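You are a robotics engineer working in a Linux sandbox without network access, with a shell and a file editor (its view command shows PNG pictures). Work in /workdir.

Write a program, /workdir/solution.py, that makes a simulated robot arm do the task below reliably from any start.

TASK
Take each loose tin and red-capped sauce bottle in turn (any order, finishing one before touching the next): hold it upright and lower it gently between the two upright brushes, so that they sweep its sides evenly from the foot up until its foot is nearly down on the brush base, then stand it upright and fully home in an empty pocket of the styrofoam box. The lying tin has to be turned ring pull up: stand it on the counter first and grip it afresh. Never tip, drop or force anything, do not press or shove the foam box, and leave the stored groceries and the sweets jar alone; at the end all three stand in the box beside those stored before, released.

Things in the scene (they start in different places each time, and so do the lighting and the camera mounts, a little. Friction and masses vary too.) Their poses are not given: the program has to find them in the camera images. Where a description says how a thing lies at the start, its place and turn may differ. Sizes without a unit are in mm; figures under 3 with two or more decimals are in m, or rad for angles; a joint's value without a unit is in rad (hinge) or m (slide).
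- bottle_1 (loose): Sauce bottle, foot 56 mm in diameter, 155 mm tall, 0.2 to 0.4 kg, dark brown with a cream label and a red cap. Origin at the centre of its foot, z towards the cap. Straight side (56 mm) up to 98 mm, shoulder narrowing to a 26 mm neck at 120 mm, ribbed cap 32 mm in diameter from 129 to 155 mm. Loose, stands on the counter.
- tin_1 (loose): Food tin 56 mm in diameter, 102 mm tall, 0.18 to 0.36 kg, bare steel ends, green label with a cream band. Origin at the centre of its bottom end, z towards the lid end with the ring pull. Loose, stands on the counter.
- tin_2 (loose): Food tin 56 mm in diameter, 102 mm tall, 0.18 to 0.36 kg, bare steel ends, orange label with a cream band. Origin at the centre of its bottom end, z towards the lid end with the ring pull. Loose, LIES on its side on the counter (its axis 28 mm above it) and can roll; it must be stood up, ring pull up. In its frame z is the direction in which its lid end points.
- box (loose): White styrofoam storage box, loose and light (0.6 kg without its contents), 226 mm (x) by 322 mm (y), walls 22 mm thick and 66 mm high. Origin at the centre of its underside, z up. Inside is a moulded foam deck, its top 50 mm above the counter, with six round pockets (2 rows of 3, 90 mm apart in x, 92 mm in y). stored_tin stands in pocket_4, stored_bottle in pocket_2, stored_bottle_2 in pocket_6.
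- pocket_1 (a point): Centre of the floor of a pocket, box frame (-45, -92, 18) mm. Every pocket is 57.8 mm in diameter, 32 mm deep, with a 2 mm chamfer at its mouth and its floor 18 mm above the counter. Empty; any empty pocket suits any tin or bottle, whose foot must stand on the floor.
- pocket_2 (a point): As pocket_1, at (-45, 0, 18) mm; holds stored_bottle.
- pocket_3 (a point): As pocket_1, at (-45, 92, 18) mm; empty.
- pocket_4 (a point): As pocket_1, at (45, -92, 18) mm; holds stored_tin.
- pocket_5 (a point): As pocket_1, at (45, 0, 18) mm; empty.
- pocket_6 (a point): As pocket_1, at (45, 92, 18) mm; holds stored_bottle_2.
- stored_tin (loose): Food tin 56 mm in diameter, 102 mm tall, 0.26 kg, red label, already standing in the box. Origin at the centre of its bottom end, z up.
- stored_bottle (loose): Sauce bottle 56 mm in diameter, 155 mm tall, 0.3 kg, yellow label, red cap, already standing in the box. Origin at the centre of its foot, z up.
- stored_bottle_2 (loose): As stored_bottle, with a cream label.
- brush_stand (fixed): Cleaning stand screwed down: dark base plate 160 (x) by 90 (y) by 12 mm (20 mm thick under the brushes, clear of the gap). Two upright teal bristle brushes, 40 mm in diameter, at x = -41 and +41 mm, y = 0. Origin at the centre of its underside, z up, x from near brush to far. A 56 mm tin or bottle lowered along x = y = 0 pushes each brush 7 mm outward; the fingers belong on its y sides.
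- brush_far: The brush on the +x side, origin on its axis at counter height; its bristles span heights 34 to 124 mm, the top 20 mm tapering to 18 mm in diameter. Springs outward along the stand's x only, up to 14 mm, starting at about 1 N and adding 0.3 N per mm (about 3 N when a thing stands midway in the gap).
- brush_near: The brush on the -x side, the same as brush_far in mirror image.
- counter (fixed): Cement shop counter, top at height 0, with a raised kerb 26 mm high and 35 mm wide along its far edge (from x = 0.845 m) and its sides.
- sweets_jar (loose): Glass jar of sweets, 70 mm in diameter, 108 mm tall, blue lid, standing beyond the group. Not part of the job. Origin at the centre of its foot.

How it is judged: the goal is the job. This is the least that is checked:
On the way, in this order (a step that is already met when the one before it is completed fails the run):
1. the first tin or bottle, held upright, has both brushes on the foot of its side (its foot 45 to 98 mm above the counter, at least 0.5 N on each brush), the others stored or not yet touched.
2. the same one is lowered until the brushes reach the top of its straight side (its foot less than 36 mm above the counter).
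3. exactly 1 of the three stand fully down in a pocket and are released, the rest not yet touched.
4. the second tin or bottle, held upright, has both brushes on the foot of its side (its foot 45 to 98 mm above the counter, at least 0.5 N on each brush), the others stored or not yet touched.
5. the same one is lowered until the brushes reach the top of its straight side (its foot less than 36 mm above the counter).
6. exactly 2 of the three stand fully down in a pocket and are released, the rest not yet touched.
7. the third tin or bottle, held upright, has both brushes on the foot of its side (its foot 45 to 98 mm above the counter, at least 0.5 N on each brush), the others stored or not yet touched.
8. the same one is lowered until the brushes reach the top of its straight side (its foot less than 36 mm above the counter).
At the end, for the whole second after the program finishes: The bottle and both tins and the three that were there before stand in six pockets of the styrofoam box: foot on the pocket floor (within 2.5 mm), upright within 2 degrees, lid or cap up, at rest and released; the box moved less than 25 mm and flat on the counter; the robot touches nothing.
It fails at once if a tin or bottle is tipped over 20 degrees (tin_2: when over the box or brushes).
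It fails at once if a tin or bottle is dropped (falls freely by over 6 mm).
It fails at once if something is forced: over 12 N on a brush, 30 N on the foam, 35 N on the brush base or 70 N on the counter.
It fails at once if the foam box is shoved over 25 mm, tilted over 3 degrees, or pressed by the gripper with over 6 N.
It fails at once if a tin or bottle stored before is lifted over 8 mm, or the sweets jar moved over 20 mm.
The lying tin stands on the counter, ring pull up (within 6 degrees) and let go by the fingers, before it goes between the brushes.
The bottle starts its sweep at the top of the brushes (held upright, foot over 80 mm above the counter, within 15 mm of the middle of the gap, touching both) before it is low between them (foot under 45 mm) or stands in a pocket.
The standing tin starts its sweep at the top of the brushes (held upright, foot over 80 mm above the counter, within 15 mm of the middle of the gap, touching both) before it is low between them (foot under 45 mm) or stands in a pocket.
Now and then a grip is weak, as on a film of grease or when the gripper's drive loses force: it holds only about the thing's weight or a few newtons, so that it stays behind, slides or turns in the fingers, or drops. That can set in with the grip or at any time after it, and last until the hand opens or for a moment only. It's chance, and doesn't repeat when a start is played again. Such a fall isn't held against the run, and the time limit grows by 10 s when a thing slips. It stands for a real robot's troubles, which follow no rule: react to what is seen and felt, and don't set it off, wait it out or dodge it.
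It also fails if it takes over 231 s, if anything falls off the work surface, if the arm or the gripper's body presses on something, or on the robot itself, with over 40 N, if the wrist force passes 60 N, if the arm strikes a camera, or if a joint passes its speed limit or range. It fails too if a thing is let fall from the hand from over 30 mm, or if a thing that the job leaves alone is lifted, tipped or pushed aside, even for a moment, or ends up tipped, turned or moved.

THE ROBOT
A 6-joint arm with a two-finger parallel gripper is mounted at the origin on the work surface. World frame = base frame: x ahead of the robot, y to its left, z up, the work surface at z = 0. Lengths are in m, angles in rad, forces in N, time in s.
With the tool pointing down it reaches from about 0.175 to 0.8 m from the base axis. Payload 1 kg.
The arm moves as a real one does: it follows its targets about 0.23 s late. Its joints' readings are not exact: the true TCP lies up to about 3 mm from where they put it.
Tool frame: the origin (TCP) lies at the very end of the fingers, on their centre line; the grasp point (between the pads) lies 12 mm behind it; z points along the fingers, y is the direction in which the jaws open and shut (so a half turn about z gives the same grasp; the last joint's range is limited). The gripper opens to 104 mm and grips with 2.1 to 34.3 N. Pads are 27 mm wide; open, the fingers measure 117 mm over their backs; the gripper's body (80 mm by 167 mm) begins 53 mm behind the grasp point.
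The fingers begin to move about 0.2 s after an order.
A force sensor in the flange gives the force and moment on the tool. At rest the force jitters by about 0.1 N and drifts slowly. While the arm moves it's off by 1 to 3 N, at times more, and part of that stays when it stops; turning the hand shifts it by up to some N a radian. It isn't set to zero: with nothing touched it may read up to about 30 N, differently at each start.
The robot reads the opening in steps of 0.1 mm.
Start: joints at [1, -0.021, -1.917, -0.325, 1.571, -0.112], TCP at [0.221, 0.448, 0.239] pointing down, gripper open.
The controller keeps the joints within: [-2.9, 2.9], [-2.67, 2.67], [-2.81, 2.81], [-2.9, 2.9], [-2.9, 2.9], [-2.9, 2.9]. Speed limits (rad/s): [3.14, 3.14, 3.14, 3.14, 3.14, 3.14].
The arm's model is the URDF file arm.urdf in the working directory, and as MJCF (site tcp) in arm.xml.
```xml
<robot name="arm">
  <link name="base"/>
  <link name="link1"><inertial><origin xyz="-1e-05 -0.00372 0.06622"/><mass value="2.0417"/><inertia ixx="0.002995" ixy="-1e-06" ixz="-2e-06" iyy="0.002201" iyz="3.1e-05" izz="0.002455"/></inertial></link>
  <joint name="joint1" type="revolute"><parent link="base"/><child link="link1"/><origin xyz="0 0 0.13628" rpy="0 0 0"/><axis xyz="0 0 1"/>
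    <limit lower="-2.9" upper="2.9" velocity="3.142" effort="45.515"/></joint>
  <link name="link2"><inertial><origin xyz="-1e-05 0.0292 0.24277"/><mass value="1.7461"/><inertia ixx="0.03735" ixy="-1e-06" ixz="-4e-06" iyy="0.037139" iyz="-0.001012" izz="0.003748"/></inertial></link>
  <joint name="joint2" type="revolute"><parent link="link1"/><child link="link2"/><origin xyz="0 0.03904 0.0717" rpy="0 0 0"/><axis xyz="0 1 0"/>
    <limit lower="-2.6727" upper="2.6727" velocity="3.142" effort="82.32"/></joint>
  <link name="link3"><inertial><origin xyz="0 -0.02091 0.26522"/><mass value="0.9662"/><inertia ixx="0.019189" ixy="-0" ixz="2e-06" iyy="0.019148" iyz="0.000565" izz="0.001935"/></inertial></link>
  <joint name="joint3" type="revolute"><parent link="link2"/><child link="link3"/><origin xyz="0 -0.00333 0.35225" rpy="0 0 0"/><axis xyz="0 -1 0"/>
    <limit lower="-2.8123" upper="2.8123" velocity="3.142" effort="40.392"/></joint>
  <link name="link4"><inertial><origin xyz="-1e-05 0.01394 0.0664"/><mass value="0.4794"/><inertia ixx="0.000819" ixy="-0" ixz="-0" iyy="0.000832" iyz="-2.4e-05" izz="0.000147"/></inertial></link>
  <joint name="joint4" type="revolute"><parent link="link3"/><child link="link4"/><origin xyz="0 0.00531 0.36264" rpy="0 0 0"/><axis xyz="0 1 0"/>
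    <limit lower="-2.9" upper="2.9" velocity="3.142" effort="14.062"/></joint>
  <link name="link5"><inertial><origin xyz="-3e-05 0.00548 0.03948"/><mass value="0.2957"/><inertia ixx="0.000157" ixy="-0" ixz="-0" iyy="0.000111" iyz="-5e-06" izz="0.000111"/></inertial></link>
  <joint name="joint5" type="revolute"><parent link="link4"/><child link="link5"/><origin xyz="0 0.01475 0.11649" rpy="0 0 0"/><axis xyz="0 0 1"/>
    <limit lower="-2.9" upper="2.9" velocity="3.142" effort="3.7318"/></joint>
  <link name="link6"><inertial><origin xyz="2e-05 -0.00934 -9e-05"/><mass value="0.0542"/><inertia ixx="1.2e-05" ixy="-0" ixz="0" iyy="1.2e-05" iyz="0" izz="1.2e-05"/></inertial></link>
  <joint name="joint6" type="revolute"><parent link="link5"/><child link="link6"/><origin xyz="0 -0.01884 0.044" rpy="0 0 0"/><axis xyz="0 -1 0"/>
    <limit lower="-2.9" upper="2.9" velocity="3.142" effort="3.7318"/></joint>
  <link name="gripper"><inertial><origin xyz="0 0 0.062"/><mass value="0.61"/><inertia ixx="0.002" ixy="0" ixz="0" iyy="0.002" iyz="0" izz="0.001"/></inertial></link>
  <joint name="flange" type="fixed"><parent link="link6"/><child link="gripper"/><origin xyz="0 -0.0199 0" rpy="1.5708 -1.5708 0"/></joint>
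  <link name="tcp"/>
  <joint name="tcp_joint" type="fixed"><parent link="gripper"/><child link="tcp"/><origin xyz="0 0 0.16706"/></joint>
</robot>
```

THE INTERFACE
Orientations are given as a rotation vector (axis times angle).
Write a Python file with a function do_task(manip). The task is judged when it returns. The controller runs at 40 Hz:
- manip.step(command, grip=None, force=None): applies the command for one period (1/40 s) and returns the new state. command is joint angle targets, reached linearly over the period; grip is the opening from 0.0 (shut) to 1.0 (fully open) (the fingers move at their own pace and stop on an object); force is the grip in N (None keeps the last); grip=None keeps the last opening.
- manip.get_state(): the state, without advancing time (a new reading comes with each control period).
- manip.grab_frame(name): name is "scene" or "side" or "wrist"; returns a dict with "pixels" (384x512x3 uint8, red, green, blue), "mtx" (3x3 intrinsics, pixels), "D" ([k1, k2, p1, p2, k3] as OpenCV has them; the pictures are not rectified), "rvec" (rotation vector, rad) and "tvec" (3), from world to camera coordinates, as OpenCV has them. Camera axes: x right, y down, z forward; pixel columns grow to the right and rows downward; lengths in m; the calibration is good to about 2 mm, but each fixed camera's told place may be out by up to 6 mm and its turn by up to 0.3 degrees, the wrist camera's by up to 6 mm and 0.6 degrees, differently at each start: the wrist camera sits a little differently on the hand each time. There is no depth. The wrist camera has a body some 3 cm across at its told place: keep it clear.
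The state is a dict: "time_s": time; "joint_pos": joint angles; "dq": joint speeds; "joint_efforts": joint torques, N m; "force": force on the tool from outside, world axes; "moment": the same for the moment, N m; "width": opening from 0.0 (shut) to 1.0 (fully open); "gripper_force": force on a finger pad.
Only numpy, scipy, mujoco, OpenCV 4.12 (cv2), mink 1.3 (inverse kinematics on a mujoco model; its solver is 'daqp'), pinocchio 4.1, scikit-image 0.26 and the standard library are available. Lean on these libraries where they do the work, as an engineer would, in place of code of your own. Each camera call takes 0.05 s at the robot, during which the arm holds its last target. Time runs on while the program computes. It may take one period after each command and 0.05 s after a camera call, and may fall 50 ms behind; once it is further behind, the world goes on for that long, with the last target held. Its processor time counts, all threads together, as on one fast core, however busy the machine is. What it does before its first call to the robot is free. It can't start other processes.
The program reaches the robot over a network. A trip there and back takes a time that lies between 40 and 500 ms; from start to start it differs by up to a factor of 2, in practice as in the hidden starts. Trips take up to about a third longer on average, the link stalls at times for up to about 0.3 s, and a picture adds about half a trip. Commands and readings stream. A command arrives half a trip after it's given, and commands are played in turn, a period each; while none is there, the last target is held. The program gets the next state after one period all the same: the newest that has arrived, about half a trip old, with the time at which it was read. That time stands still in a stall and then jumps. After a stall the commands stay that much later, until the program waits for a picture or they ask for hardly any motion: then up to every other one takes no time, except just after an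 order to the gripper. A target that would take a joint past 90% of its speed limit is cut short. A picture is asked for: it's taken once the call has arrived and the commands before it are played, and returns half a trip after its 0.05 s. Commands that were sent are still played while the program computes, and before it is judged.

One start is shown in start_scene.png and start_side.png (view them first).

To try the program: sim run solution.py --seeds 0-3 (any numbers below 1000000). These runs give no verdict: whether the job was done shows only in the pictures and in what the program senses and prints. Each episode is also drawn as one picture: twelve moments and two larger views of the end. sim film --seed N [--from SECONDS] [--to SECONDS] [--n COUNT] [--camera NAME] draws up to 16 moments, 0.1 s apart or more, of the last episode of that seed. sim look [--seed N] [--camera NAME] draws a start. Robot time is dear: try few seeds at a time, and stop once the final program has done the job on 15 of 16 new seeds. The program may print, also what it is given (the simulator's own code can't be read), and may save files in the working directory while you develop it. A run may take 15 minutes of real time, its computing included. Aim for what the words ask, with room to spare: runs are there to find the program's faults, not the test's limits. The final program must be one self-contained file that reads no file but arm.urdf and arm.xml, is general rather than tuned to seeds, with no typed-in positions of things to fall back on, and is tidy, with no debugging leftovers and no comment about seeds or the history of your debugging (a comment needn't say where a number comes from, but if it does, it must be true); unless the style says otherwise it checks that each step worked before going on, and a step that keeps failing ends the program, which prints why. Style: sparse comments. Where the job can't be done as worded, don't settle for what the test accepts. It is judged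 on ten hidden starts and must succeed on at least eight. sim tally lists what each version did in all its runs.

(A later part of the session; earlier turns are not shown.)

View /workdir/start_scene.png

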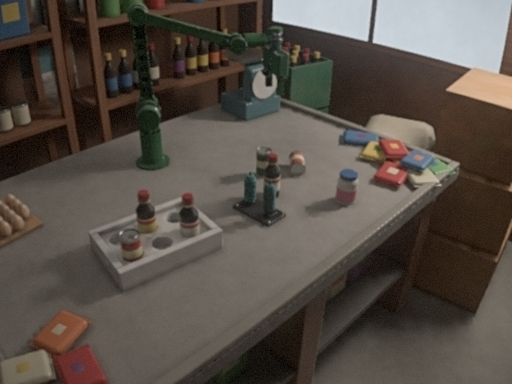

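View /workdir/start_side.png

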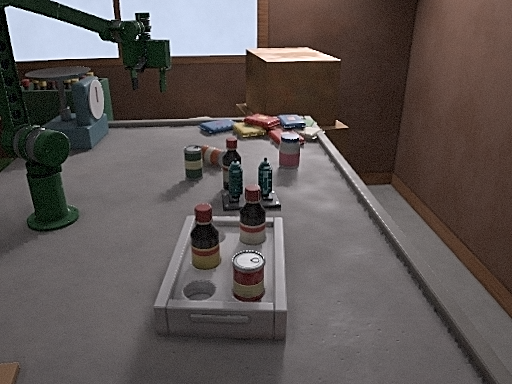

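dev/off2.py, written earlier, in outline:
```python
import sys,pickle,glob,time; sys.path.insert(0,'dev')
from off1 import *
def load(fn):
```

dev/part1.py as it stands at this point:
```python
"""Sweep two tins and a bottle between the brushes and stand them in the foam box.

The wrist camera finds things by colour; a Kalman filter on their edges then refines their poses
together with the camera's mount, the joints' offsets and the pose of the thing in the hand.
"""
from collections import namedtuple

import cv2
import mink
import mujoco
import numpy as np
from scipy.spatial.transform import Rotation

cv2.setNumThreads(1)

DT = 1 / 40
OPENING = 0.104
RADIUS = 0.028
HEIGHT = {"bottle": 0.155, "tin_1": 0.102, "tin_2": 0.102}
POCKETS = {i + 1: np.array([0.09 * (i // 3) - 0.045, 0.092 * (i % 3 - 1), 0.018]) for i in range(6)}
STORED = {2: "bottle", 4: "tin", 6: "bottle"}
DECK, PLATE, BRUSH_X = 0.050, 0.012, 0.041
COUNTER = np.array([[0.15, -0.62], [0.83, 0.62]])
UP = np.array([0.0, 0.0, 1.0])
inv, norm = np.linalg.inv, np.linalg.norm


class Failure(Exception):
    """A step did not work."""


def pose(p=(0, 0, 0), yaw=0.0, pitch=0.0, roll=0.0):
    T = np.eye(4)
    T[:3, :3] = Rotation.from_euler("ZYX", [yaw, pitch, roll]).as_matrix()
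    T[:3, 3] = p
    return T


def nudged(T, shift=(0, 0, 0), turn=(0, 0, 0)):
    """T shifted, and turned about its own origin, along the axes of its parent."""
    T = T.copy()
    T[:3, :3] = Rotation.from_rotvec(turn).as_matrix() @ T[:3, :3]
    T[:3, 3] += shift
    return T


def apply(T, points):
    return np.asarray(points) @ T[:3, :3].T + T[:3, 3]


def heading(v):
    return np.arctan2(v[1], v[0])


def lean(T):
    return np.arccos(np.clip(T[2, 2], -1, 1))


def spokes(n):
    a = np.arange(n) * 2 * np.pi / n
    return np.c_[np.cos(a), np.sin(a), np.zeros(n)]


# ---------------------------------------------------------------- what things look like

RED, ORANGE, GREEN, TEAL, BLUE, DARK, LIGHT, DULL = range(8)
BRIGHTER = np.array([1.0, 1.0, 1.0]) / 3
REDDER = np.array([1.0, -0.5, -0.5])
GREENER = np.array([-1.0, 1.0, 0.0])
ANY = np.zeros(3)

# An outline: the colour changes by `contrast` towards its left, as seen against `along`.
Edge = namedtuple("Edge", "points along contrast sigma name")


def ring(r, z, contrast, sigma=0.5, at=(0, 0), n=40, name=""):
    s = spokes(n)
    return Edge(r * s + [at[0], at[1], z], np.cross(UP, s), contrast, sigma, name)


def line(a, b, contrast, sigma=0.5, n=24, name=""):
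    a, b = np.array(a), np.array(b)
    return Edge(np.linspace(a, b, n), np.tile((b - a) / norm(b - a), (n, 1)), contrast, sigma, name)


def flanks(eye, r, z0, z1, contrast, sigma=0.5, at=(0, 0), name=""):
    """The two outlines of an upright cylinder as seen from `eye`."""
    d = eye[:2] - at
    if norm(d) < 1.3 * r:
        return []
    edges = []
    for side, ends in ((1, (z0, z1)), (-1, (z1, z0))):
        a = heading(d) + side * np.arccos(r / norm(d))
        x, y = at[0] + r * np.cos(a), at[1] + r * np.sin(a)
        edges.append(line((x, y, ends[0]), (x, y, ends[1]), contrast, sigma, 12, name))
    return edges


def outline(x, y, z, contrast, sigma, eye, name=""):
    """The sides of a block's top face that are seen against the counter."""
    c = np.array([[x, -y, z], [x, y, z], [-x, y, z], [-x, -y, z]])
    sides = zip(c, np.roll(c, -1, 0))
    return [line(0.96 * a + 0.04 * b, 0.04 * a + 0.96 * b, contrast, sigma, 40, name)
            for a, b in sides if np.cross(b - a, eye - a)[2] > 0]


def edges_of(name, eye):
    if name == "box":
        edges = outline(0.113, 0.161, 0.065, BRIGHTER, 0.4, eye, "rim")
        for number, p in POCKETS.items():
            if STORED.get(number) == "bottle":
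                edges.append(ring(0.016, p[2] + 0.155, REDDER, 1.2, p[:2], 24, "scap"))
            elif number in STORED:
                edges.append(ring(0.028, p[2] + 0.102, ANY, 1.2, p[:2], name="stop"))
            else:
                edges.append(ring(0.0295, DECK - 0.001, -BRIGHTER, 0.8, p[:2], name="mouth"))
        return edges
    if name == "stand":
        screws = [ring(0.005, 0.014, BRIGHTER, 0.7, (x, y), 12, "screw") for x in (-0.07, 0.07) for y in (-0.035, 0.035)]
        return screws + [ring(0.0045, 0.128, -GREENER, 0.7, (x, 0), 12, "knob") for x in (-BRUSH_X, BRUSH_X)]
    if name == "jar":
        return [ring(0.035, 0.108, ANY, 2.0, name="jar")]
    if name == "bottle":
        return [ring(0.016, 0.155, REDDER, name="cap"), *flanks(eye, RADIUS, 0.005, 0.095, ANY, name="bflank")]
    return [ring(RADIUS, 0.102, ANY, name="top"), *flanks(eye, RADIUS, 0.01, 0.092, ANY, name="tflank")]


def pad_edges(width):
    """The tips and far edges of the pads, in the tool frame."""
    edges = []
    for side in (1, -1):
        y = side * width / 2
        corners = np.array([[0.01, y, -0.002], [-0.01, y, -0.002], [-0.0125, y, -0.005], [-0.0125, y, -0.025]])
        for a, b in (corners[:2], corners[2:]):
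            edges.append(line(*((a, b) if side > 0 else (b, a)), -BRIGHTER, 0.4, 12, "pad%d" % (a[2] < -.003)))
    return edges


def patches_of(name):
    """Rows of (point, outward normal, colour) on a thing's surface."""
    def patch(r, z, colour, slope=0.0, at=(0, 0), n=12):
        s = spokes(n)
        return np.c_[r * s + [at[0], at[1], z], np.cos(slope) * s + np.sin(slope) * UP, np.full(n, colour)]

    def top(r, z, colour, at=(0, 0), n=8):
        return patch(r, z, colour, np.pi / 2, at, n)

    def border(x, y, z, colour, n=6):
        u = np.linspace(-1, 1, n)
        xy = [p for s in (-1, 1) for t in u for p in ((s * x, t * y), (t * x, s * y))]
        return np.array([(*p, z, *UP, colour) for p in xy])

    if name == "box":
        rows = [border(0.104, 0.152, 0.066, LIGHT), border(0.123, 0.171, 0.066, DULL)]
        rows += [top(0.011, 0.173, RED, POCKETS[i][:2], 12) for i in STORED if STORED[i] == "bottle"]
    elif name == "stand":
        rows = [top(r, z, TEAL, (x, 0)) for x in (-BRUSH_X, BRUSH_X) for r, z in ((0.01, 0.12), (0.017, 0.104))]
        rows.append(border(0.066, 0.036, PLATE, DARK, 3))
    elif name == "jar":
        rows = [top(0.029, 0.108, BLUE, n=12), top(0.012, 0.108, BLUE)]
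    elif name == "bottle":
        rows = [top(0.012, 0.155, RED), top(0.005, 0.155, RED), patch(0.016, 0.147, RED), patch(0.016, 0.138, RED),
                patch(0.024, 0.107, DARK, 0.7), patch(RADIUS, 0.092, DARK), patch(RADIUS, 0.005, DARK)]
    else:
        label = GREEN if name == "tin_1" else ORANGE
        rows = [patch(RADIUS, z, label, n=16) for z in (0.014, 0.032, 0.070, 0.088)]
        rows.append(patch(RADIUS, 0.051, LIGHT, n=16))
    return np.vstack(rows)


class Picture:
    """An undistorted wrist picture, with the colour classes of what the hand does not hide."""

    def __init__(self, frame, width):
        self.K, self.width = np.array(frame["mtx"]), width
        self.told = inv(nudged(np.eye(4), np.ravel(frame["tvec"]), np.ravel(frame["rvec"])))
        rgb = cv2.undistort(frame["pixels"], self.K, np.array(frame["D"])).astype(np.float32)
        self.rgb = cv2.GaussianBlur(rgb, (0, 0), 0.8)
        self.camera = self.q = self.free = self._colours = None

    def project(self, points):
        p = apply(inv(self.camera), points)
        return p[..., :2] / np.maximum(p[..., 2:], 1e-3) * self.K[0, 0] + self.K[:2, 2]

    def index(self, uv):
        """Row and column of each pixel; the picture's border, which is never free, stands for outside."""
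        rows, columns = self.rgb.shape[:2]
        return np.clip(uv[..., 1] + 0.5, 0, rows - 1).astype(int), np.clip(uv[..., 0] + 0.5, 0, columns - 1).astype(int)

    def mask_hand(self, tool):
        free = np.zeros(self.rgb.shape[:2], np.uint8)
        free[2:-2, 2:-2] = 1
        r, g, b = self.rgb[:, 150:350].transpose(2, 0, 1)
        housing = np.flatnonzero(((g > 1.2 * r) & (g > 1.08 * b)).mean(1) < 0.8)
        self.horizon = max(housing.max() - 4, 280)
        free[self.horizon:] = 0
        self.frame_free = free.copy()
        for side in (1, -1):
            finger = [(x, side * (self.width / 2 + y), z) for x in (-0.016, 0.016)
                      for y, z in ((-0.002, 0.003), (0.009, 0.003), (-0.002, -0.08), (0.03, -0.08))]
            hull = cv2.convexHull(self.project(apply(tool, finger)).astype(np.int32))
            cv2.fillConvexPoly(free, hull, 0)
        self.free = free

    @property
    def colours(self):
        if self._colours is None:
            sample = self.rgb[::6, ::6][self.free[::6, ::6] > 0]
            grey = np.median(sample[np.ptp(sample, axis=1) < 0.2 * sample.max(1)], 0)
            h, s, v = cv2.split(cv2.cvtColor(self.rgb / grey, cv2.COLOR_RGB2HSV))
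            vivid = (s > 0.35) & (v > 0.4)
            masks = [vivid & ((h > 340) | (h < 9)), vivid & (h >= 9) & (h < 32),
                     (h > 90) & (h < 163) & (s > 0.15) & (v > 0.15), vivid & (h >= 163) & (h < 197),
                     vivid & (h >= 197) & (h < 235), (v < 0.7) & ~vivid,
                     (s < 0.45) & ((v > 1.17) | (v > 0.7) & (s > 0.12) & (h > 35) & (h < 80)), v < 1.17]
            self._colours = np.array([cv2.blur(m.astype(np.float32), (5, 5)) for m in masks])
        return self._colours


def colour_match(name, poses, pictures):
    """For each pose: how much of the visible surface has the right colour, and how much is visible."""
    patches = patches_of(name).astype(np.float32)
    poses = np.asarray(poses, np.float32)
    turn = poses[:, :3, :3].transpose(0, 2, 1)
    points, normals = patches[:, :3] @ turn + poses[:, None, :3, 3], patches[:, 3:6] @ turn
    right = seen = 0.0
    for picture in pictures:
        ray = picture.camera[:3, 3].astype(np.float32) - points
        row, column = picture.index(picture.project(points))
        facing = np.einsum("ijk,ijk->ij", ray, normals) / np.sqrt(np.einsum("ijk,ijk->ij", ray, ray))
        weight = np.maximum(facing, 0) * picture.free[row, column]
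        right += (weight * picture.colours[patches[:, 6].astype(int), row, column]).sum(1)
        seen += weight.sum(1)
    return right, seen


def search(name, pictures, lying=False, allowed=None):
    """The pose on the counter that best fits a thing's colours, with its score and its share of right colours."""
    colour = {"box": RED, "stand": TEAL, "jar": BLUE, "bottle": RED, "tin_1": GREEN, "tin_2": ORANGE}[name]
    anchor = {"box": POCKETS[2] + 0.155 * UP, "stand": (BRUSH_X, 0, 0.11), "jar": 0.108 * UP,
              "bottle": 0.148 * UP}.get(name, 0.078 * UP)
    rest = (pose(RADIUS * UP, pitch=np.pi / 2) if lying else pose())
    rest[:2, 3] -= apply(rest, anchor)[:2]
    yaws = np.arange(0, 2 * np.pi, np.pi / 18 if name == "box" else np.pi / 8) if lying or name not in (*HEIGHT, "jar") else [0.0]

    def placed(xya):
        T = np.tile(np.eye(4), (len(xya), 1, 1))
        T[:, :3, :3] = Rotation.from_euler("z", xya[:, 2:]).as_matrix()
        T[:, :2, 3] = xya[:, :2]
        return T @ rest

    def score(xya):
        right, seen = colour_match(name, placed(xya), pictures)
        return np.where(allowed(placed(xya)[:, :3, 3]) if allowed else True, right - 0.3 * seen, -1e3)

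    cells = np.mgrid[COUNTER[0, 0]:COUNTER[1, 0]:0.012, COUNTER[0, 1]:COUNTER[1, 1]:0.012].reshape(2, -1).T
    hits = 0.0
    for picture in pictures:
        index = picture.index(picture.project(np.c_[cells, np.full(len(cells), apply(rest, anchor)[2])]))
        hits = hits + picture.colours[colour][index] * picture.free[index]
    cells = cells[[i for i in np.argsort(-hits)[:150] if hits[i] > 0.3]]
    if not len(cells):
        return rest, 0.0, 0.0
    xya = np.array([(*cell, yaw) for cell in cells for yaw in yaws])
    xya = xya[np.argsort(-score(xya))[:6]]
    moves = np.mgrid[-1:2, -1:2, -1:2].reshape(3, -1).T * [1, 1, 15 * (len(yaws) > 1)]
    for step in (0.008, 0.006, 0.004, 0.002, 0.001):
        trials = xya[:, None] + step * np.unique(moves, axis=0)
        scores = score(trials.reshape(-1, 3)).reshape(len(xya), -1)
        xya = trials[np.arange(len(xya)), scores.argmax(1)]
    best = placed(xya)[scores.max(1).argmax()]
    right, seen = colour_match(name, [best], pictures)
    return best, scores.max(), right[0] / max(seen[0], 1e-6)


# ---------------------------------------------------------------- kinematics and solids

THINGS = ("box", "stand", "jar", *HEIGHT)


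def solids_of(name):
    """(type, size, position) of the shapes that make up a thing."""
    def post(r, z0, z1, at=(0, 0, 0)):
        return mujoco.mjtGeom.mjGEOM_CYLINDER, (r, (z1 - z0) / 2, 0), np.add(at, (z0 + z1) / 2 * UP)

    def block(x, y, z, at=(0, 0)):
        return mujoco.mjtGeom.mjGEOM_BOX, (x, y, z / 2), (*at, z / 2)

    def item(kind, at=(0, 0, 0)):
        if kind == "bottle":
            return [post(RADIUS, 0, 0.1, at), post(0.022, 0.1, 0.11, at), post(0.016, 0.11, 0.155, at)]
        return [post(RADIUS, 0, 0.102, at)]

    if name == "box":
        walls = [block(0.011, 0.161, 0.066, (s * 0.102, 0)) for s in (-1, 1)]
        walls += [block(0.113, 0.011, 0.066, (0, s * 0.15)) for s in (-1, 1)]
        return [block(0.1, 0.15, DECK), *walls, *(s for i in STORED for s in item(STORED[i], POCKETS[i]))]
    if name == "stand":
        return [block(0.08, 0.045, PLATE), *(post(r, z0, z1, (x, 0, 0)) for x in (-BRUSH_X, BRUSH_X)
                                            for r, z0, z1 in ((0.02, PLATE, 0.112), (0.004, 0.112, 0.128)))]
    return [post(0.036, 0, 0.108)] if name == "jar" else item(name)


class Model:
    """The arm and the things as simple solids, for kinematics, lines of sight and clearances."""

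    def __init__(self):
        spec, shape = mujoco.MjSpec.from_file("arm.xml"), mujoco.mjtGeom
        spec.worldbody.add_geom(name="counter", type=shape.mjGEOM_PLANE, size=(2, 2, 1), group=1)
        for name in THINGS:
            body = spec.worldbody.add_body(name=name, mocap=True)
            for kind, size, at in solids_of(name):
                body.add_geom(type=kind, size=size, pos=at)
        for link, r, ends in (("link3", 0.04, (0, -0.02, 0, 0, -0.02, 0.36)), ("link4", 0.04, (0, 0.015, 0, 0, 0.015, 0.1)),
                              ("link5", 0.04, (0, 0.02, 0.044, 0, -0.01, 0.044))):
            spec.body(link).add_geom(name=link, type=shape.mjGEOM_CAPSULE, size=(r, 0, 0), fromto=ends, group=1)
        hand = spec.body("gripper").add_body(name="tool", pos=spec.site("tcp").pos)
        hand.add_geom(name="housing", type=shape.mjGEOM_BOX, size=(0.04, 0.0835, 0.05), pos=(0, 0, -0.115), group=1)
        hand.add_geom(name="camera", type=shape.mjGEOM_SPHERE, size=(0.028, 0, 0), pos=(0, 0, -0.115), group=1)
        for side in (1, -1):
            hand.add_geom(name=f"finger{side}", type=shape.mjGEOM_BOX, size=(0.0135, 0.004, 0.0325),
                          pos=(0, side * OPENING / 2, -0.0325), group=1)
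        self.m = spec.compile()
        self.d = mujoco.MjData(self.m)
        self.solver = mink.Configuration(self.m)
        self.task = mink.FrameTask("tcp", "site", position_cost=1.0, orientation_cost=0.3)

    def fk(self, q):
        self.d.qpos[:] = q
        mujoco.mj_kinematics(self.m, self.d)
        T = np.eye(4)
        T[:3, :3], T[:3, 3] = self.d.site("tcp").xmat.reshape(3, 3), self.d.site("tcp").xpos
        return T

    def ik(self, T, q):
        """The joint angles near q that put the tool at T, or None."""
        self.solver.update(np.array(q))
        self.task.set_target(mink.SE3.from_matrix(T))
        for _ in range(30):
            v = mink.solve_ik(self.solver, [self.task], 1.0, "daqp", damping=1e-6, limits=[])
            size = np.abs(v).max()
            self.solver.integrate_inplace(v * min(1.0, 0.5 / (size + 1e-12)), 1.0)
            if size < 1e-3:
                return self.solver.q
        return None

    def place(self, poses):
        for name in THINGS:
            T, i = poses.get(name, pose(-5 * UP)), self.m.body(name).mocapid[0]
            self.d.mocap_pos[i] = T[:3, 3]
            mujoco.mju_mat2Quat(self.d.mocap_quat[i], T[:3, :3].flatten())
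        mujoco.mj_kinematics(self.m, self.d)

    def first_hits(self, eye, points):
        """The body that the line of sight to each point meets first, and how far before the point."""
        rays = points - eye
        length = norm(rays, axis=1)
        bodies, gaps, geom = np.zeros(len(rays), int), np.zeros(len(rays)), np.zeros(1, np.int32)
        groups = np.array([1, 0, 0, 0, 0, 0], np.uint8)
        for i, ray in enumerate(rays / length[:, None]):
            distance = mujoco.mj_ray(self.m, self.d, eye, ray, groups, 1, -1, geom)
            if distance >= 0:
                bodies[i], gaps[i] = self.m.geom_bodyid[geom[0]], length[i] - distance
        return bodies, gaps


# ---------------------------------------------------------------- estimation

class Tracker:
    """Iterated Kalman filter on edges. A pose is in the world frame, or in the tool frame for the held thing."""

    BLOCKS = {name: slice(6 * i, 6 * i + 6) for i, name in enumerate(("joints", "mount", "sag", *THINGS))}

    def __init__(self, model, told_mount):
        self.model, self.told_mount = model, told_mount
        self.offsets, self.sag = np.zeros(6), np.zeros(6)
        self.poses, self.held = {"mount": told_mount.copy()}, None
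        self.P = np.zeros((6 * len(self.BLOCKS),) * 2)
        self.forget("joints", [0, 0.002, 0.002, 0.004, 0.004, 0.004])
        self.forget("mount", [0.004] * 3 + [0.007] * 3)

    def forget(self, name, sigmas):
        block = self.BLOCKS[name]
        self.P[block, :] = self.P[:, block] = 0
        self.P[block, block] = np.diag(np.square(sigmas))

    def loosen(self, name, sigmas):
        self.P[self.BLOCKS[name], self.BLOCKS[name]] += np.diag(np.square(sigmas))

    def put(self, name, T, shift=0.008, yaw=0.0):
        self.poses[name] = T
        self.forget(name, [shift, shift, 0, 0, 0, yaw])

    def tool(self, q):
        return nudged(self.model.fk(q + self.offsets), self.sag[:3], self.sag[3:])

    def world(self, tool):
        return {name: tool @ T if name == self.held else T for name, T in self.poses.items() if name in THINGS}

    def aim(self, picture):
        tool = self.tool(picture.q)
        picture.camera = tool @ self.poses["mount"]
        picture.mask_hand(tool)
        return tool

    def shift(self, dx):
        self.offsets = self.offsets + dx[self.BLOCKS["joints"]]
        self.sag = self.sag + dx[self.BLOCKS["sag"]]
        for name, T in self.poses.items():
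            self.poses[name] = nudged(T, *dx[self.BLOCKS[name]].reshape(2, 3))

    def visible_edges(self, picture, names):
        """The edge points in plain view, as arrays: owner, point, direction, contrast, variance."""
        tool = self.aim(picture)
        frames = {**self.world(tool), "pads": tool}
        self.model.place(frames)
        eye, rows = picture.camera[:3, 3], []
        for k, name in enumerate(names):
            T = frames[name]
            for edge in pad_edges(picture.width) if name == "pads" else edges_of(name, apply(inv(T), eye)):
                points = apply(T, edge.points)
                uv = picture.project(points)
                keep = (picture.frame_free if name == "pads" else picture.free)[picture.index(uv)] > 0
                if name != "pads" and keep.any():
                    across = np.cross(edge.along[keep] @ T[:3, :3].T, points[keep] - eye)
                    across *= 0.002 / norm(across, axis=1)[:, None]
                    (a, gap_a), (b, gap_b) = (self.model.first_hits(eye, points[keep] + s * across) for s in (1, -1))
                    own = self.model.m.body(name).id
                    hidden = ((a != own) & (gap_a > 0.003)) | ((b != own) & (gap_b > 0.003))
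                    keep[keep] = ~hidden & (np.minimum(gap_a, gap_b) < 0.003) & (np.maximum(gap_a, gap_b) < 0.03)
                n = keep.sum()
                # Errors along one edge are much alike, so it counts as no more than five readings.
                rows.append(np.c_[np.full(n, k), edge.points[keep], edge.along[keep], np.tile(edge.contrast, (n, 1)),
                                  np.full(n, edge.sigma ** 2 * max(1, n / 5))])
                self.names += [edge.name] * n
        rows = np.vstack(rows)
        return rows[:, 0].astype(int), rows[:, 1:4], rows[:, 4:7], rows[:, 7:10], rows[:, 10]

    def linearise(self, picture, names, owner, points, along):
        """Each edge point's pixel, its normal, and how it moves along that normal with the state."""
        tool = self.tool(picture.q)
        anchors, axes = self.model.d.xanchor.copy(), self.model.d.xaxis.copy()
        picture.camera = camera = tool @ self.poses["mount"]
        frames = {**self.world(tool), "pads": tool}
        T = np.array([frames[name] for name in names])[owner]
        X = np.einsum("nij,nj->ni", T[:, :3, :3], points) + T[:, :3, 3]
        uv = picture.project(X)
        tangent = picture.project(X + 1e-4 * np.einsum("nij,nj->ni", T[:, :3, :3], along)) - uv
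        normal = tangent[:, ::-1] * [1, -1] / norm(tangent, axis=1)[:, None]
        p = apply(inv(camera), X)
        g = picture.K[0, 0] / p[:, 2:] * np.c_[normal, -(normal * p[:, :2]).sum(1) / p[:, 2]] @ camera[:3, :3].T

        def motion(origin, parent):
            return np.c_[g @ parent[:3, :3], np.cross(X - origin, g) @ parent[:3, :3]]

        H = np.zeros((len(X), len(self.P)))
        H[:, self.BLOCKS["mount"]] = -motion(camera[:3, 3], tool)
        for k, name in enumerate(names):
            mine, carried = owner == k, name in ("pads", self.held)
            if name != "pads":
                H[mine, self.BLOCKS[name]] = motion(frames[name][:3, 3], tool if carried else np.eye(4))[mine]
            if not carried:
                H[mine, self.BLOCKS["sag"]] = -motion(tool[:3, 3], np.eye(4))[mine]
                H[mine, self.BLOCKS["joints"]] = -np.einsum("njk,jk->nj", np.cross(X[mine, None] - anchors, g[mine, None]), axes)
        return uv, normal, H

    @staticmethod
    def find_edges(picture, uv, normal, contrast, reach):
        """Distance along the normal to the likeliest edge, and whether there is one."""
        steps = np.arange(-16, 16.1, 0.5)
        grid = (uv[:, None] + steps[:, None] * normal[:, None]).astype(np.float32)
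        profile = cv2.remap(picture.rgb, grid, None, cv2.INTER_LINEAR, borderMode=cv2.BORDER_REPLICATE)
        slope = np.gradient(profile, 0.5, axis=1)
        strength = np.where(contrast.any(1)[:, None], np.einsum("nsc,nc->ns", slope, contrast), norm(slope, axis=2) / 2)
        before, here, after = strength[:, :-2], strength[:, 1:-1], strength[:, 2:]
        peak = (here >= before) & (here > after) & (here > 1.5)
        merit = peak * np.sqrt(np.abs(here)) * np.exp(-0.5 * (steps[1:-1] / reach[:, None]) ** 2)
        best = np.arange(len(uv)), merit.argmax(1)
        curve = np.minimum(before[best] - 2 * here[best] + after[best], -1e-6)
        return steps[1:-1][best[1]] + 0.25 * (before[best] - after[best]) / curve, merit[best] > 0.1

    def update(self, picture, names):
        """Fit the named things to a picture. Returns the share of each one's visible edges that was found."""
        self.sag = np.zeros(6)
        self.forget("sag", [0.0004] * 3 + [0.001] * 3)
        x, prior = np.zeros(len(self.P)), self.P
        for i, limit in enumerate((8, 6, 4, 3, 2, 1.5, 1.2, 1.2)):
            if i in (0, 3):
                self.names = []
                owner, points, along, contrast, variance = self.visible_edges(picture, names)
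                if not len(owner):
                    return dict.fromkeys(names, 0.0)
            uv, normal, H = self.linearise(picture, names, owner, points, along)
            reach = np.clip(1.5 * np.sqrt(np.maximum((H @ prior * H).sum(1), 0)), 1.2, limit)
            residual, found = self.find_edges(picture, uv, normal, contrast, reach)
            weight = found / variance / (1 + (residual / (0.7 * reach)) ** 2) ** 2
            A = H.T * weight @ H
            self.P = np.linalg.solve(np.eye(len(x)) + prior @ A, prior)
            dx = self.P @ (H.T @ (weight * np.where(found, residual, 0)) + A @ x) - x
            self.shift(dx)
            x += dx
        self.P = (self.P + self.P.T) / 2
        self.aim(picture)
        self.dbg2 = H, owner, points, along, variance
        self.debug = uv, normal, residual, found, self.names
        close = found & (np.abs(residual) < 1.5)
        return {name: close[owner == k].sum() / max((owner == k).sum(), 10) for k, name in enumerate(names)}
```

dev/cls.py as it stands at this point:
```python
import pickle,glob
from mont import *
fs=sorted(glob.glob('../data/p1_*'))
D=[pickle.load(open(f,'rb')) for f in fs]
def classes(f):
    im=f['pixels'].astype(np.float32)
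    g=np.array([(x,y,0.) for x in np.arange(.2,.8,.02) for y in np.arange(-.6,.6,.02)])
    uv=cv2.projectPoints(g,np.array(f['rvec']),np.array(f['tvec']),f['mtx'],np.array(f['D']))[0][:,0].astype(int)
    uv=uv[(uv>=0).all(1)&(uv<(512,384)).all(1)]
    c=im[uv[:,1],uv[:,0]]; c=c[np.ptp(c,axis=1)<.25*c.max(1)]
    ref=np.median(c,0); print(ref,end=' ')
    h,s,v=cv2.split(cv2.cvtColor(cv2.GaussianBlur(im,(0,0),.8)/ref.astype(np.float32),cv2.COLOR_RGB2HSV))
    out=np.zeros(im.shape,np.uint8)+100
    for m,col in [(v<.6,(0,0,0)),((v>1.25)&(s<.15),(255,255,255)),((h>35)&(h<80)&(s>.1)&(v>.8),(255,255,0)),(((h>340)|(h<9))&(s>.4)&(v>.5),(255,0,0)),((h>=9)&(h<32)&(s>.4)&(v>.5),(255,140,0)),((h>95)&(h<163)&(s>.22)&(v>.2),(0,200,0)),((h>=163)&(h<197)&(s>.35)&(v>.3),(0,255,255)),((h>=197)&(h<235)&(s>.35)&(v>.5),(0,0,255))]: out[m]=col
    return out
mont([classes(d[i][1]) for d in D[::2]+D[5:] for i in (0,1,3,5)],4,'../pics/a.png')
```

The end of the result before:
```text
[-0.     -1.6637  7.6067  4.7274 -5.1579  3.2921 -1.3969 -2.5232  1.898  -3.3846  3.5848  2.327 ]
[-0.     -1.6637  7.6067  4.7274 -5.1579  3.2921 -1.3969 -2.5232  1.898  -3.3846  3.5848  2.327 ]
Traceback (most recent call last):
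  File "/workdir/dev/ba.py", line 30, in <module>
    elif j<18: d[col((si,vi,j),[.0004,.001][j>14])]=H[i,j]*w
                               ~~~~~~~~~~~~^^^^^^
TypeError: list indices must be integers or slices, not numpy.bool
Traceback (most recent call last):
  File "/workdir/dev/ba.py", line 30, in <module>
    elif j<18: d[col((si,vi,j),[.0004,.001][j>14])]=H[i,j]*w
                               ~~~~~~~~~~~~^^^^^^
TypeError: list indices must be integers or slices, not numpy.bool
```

```bash
cd /workdir; sed -i 's/\[j>14\]/[int(j>14)]/' dev/ba.py; python dev/ba.py; python dev/ba.py f
```

View /workdir/pics/o_2.png

```text
[-0.     -1.6637  7.6067  4.7274 -5.1579  3.2921 -1.3969 -2.5232  1.898  -3.3846  3.5848  2.327 ]
[  0.      -0.4453   3.4742   0.8275  -4.239   12.4127  -0.2213  -3.9431  -2.242    0.8245  -4.9785 -10.7849]
[-0.     -2.8257  6.0609  3.7354 -4.4433  3.8926  0.0199  1.9395 -1.0386  4.8782  1.9532 -5.4198]
[ 0.     -4.0633  5.8935  3.2272 -4.7724  4.0733 -1.8187  1.8726 -1.1527  1.7269  6.0799  5.4221]
('bflank', 'r') -0.31 +- 0.04
('cap', 'r') -0.45 +- 0.04
('cap', 'z') -0.31 +- 0.19
('knob', 'r') 0.17 +- 0.04
('knob', 'z') 1.08 +- 0.23
('mouth', 'r') -0.37 +- 0.05
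('mouth', 'z') 1.14 +- 0.29
('pad0', 'z') 0.59 +- 0.32
('pad1', 'x') -0.02 +- 0.16
('rimx', 'r') -0.89 +- 0.12
('rimx', 'z') 0.45 +- 0.41
('rimy', 'r') -0.99 +- 0.18
('rimy', 'z') 0.28 +- 0.48
('scap', 'r') -0.39 +- 0.07
('scap', 'z') -0.64 +- 0.23
('screw', 'r') -0.04 +- 0.03
('screw', 'x') -0.04 +- 0.06
('screw', 'y') -0.02 +- 0.05
('screw', 'z') 0.72 +- 0.24
('stop', 'r') -0.27 +- 0.11
('stop', 'z') -0.29 +- 0.25
('tflank', 'r') -0.36 +- 0.03
('top', 'r') -0.33 +- 0.04
('top', 'z') -0.42 +- 0.18
[-1.131  -4.4564 -2.6013 -0.0994  0.6413 -0.0454 -0.019   0.5797  0.0285  0.2055 -0.1843]
[-0.1569 -3.4218 -1.7949 -0.9342 -0.0653 -0.0563  0.1764  0.6683  0.5721 -0.0887  1.0055]
[-0.0656 -3.7037 -1.7719 -0.7174  0.1731 -0.009  -0.0134  0.5817 -0.1024 -0.0562 -0.0292]
[ 0.1077 -3.0432 -1.0618 -0.3384  0.0003  0.0518 -0.0403  0.6538 -0.0048 -0.4567 -0.3731]
[-0.     -1.6637  7.6067  4.7274 -5.1579  3.2921 -1.3969 -2.5232  1.898  -3.3846  3.5848  2.327 ]
[  0.      -0.4453   3.4742   0.8275  -4.239   12.4127  -0.2213  -3.9431  -2.242    0.8245  -4.9785 -10.7849]
[-0.     -2.8257  6.0609  3.7354 -4.4433  3.8926  0.0199  1.9395 -1.0386  4.8782  1.9532 -5.4198]
[ 0.     -4.0633  5.8935  3.2272 -4.7724  4.0733 -1.8187  1.8726 -1.1527  1.7269  6.0799  5.4221]
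('bflank', 'r') -0.31 +- 0.04
('cap', 'r') -0.45 +- 0.04
('cap', 'z') -0.32 +- 0.19
('f', '') -0.37 +- 0.99
('k1', '') 0.47 +- 1.43
('knob', 'r') 0.17 +- 0.04
('knob', 'z') 1.07 +- 0.24
('mouth', 'r') -0.37 +- 0.05
('mouth', 'z') 1.17 +- 0.3
('pad0', 'z') 0.64 +- 0.37
('pad1', 'x') -0.04 +- 0.16
('rimx', 'r') -0.89 +- 0.12
('rimx', 'z') 0.46 +- 0.41
('rimy', 'r') -0.98 +- 0.18
('rimy', 'z') 0.3 +- 0.48
('scap', 'r') -0.39 +- 0.07
('scap', 'z') -0.64 +- 0.23
('screw', 'r') -0.04 +- 0.03
('screw', 'x') -0.04 +- 0.06
('screw', 'y') -0.02 +- 0.05
('screw', 'z') 0.75 +- 0.25
('stop', 'r') -0.27 +- 0.11
('stop', 'z') -0.29 +- 0.25
('tflank', 'r') -0.35 +- 0.03
('top', 'r') -0.33 +- 0.04
('top', 'z') -0.42 +- 0.18
[-1.1401 -4.4739 -2.6018 -0.1115  0.6641 -0.0709 -0.0224  0.6678  0.0247  0.1973 -0.2042]
[-0.183  -3.4501 -1.7784 -0.9384 -0.0467 -0.086   0.174   0.757   0.5728 -0.0739  0.9893]
[-0.0841 -3.7241 -1.7639 -0.7327  0.2065 -0.0359 -0.0166  0.6695 -0.1023 -0.0533 -0.0489]
[ 0.0971 -3.0644 -1.0716 -0.3338  0.0274  0.0247 -0.045   0.7411 -0.0121 -0.4508 -0.3975]
```

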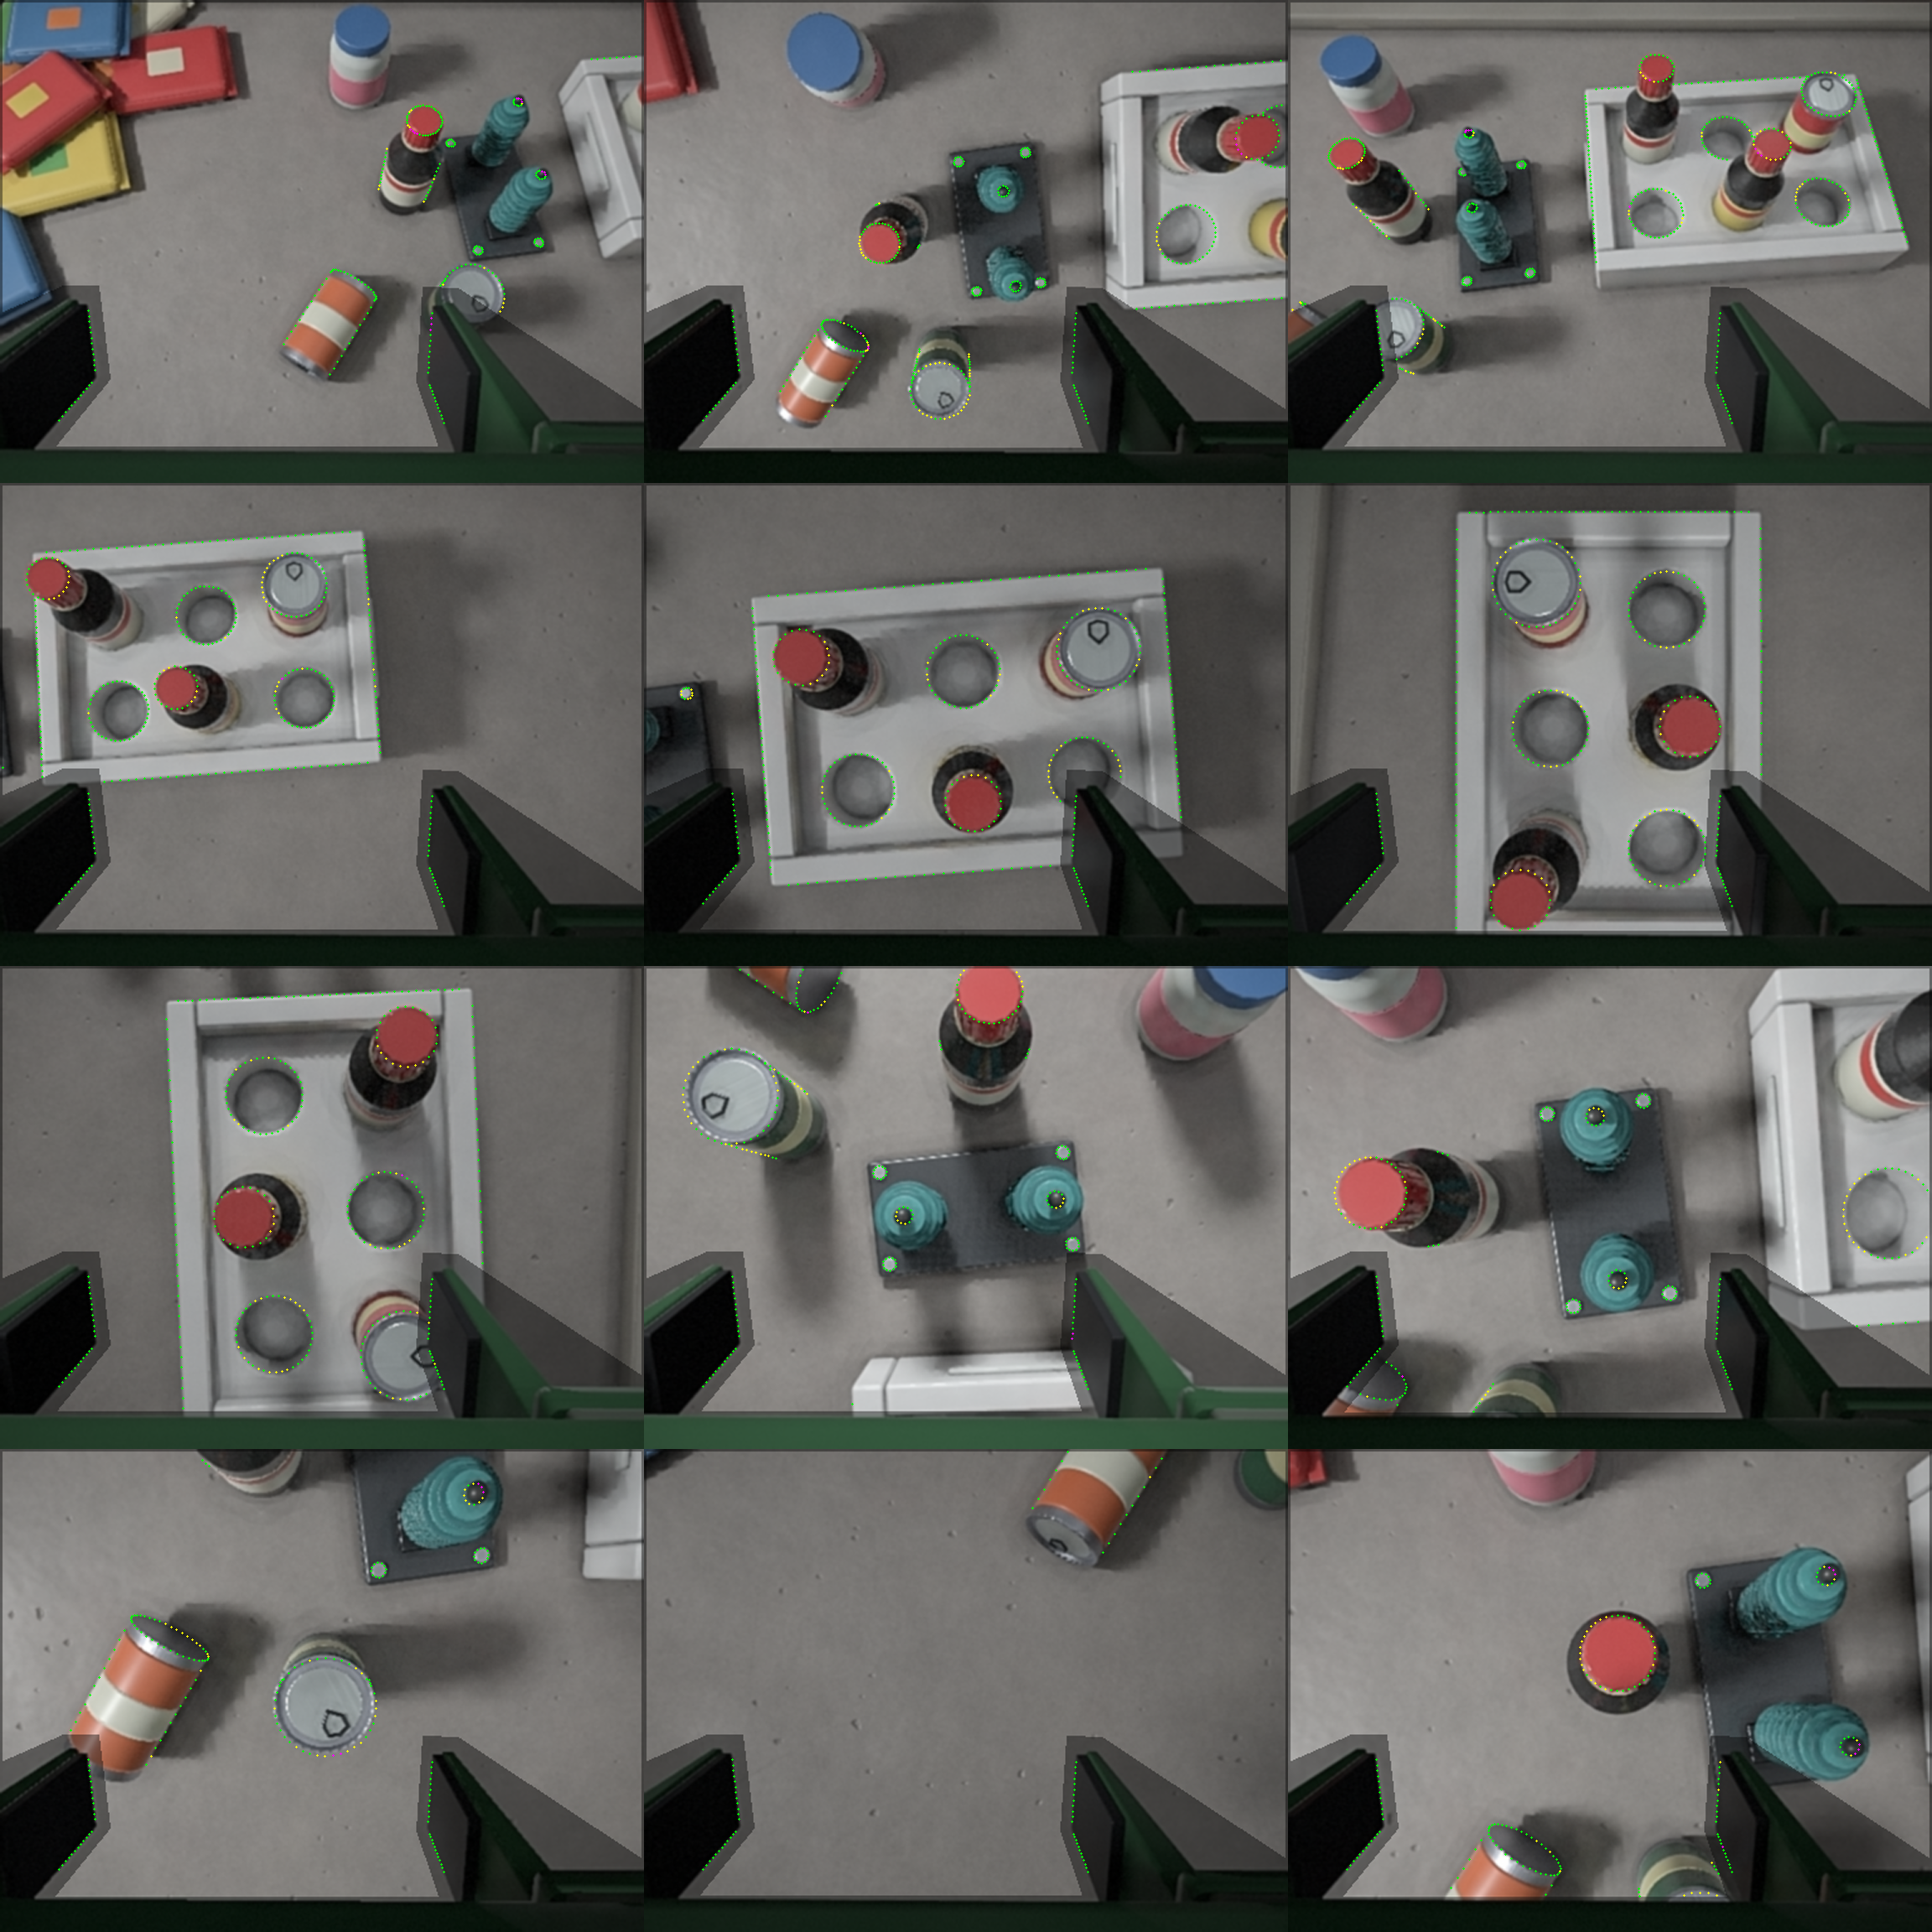

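```bash
cd /workdir; python - <<'E'
s=open('dev/part1.py').read()
for a,b in [("outline(0.113, 0.161, 0.065,","outline(0.1121, 0.160, 0.0654,"),("ring(0.016, p[2] + 0.155","ring(0.0156, p[2] + 0.1547"),("ring(0.028, p[2] + 0.102","ring(0.0277, p[2] + 0.1017"),
("ring(0.0295, DECK - 0.001","ring(0.0291, DECK"),("ring(0.005, 0.014,","ring(0.005, 0.0147,"),("ring(0.0045, 0.128,","ring(0.0047, 0.129,"),("ring(0.016, 0.155,","ring(0.0156, 0.1547,"),("flanks(eye, RADIUS","flanks(eye, 0.0277"),("ring(RADIUS, 0.102","ring(0.0277, 0.1017"),
("[0.01, y, -0.002], [-0.01, y, -0.002]","[0.01, y, -0.0014], [-0.01, y, -0.0014]")]:
    assert a in s,a; s=s.replace(a,b)
open('dev/part1.py','w').write(s)
E
cat > dev/unw.py <<'E'
import sys; sys.path.insert(0,'dev')
from off2 import *
out=[]
for si,fn in enumerate(sorted(glob.glob('data/p2_*'))):
    tr,pics=load(fn)
    T,sc,sh=search('box',pics[1:5]); tr.put('box',T,yaw=.05)
    for p in pics[4:8]: tr.update(p,['box','pads'])
    for p in pics: tr.aim(p)
    al=lambda P:(abs(apply(inv(tr.poses['box']),P)[:,:2])>(.113,.161)).any(1)
    for n in ('stand','bottle','tin_2','jar'): tr.put(n,search(n,pics[1:10],n=='tin_2',al)[0],.003,yaw=.04*(n in('stand','tin_2')))
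    tr.put('tin_1',search('tin_1',pics[1:],False,al)[0],.004)
    names=['box','stand','bottle','tin_1','tin_2','pads']
    for p in [pics[9],pics[8]]+pics[1:]: tr.update(p,names)
    print(tr.offsets*1e3,(tr.poses['mount']-tr.told_mount)[:3,3]*1e3)
    for n in ('bottle','tin_1','tin_2'):
        T=tr.poses[n]; best=[]
        for p in pics[1:]:
            e=apply(inv(T),p.camera[:3,3])-(0,0,.05); ok=p.free[p.index(p.project(apply(T,[(0,0,0),(0,0,.1)])))].all()
            best.append(ok*norm(e[:2])/norm(e)**2)
        p=pics[1+np.argmax(best)]; e=apply(inv(T),p.camera[:3,3])
        z,a=np.mgrid[.135:-.005:-.0002,-1:1:.016]; a=a+heading(e)
        im=samp(p,apply(T,np.dstack([.0278*np.cos(a),.0278*np.sin(a),z])))
        for k in range(14): im[int((.135-k*.01)/.0002),:12]=(255,255,0); 
        out.append(im)
    p=pics[10]; g=np.mgrid[-.032:.032:.0005,-.032:.032:.0005].transpose(1,2,0)
    im=samp(p,apply(tr.poses['tin_1'],np.dstack([g,np.full(g.shape[:2],.1017)]))); r=norm(g,axis=2)
    print([(k,int(np.median(im[(abs(r*1e3-k)<.3)][:,1]))) for k in np.arange(19,30,.5).tolist()])
mont(out,12,'pics/a.png')
E
python dev/unw.py
```

View /workdir/pics/a.png

```text
[ 0.     -2.8972  2.8308  2.0574 -5.1001  3.7978] [-1.367  -2.5389  2.5243]
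[(19.0, 154), (19.5, 154), (20.0, 152), (20.5, 143), (21.0, 130), (21.5, 125), (22.0, 123), (22.5, 124), (23.0, 126), (23.5, 126), (24.0, 125), (24.5, 113), (25.0, 97), (25.5, 90), (26.0, 95), (26.5, 108), (27.0, 122), (27.5, 124), (28.0, 119), (28.5, 114), (29.0, 115), (29.5, 118)]
[ 0.     -2.6561  2.1943  1.6701 -4.9788  3.6696] [-0.4109 -2.7142  0.297 ]
[(19.0, 149), (19.5, 150), (20.0, 149), (20.5, 140), (21.0, 131), (21.5, 128), (22.0, 128), (22.5, 130), (23.0, 132), (23.5, 129), (24.0, 124), (24.5, 117), (25.0, 109), (25.5, 104), (26.0, 107), (26.5, 120), (27.0, 129), (27.5, 128), (28.0, 127), (28.5, 129), (29.0, 130), (29.5, 130)]
[-0.     -2.7647  2.7655  2.2293 -4.7172  3.5941] [-0.0017  1.9677 -0.4265]
[(19.0, 150), (19.5, 148), (20.0, 149), (20.5, 147), (21.0, 136), (21.5, 134), (22.0, 134), (22.5, 133), (23.0, 131), (23.5, 130), (24.0, 127), (24.5, 126), (25.0, 126), (25.5, 122), (26.0, 120), (26.5, 122), (27.0, 129), (27.5, 129), (28.0, 128), (28.5, 127), (29.0, 127), (29.5, 127)]
[-0.     -2.7034  3.6669  1.9984 -4.9928  3.5071] [-1.7905  1.8897 -0.5321]
[(19.0, 161), (19.5, 159), (20.0, 145), (20.5, 140), (21.0, 133), (21.5, 127), (22.0, 122), (22.5, 122), (23.0, 120), (23.5, 121), (24.0, 123), (24.5, 124), (25.0, 122), (25.5, 120), (26.0, 118), (26.5, 117), (27.0, 115), (27.5, 109), (28.0, 103), (28.5, 102), (29.0, 106), (29.5, 109)]
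```

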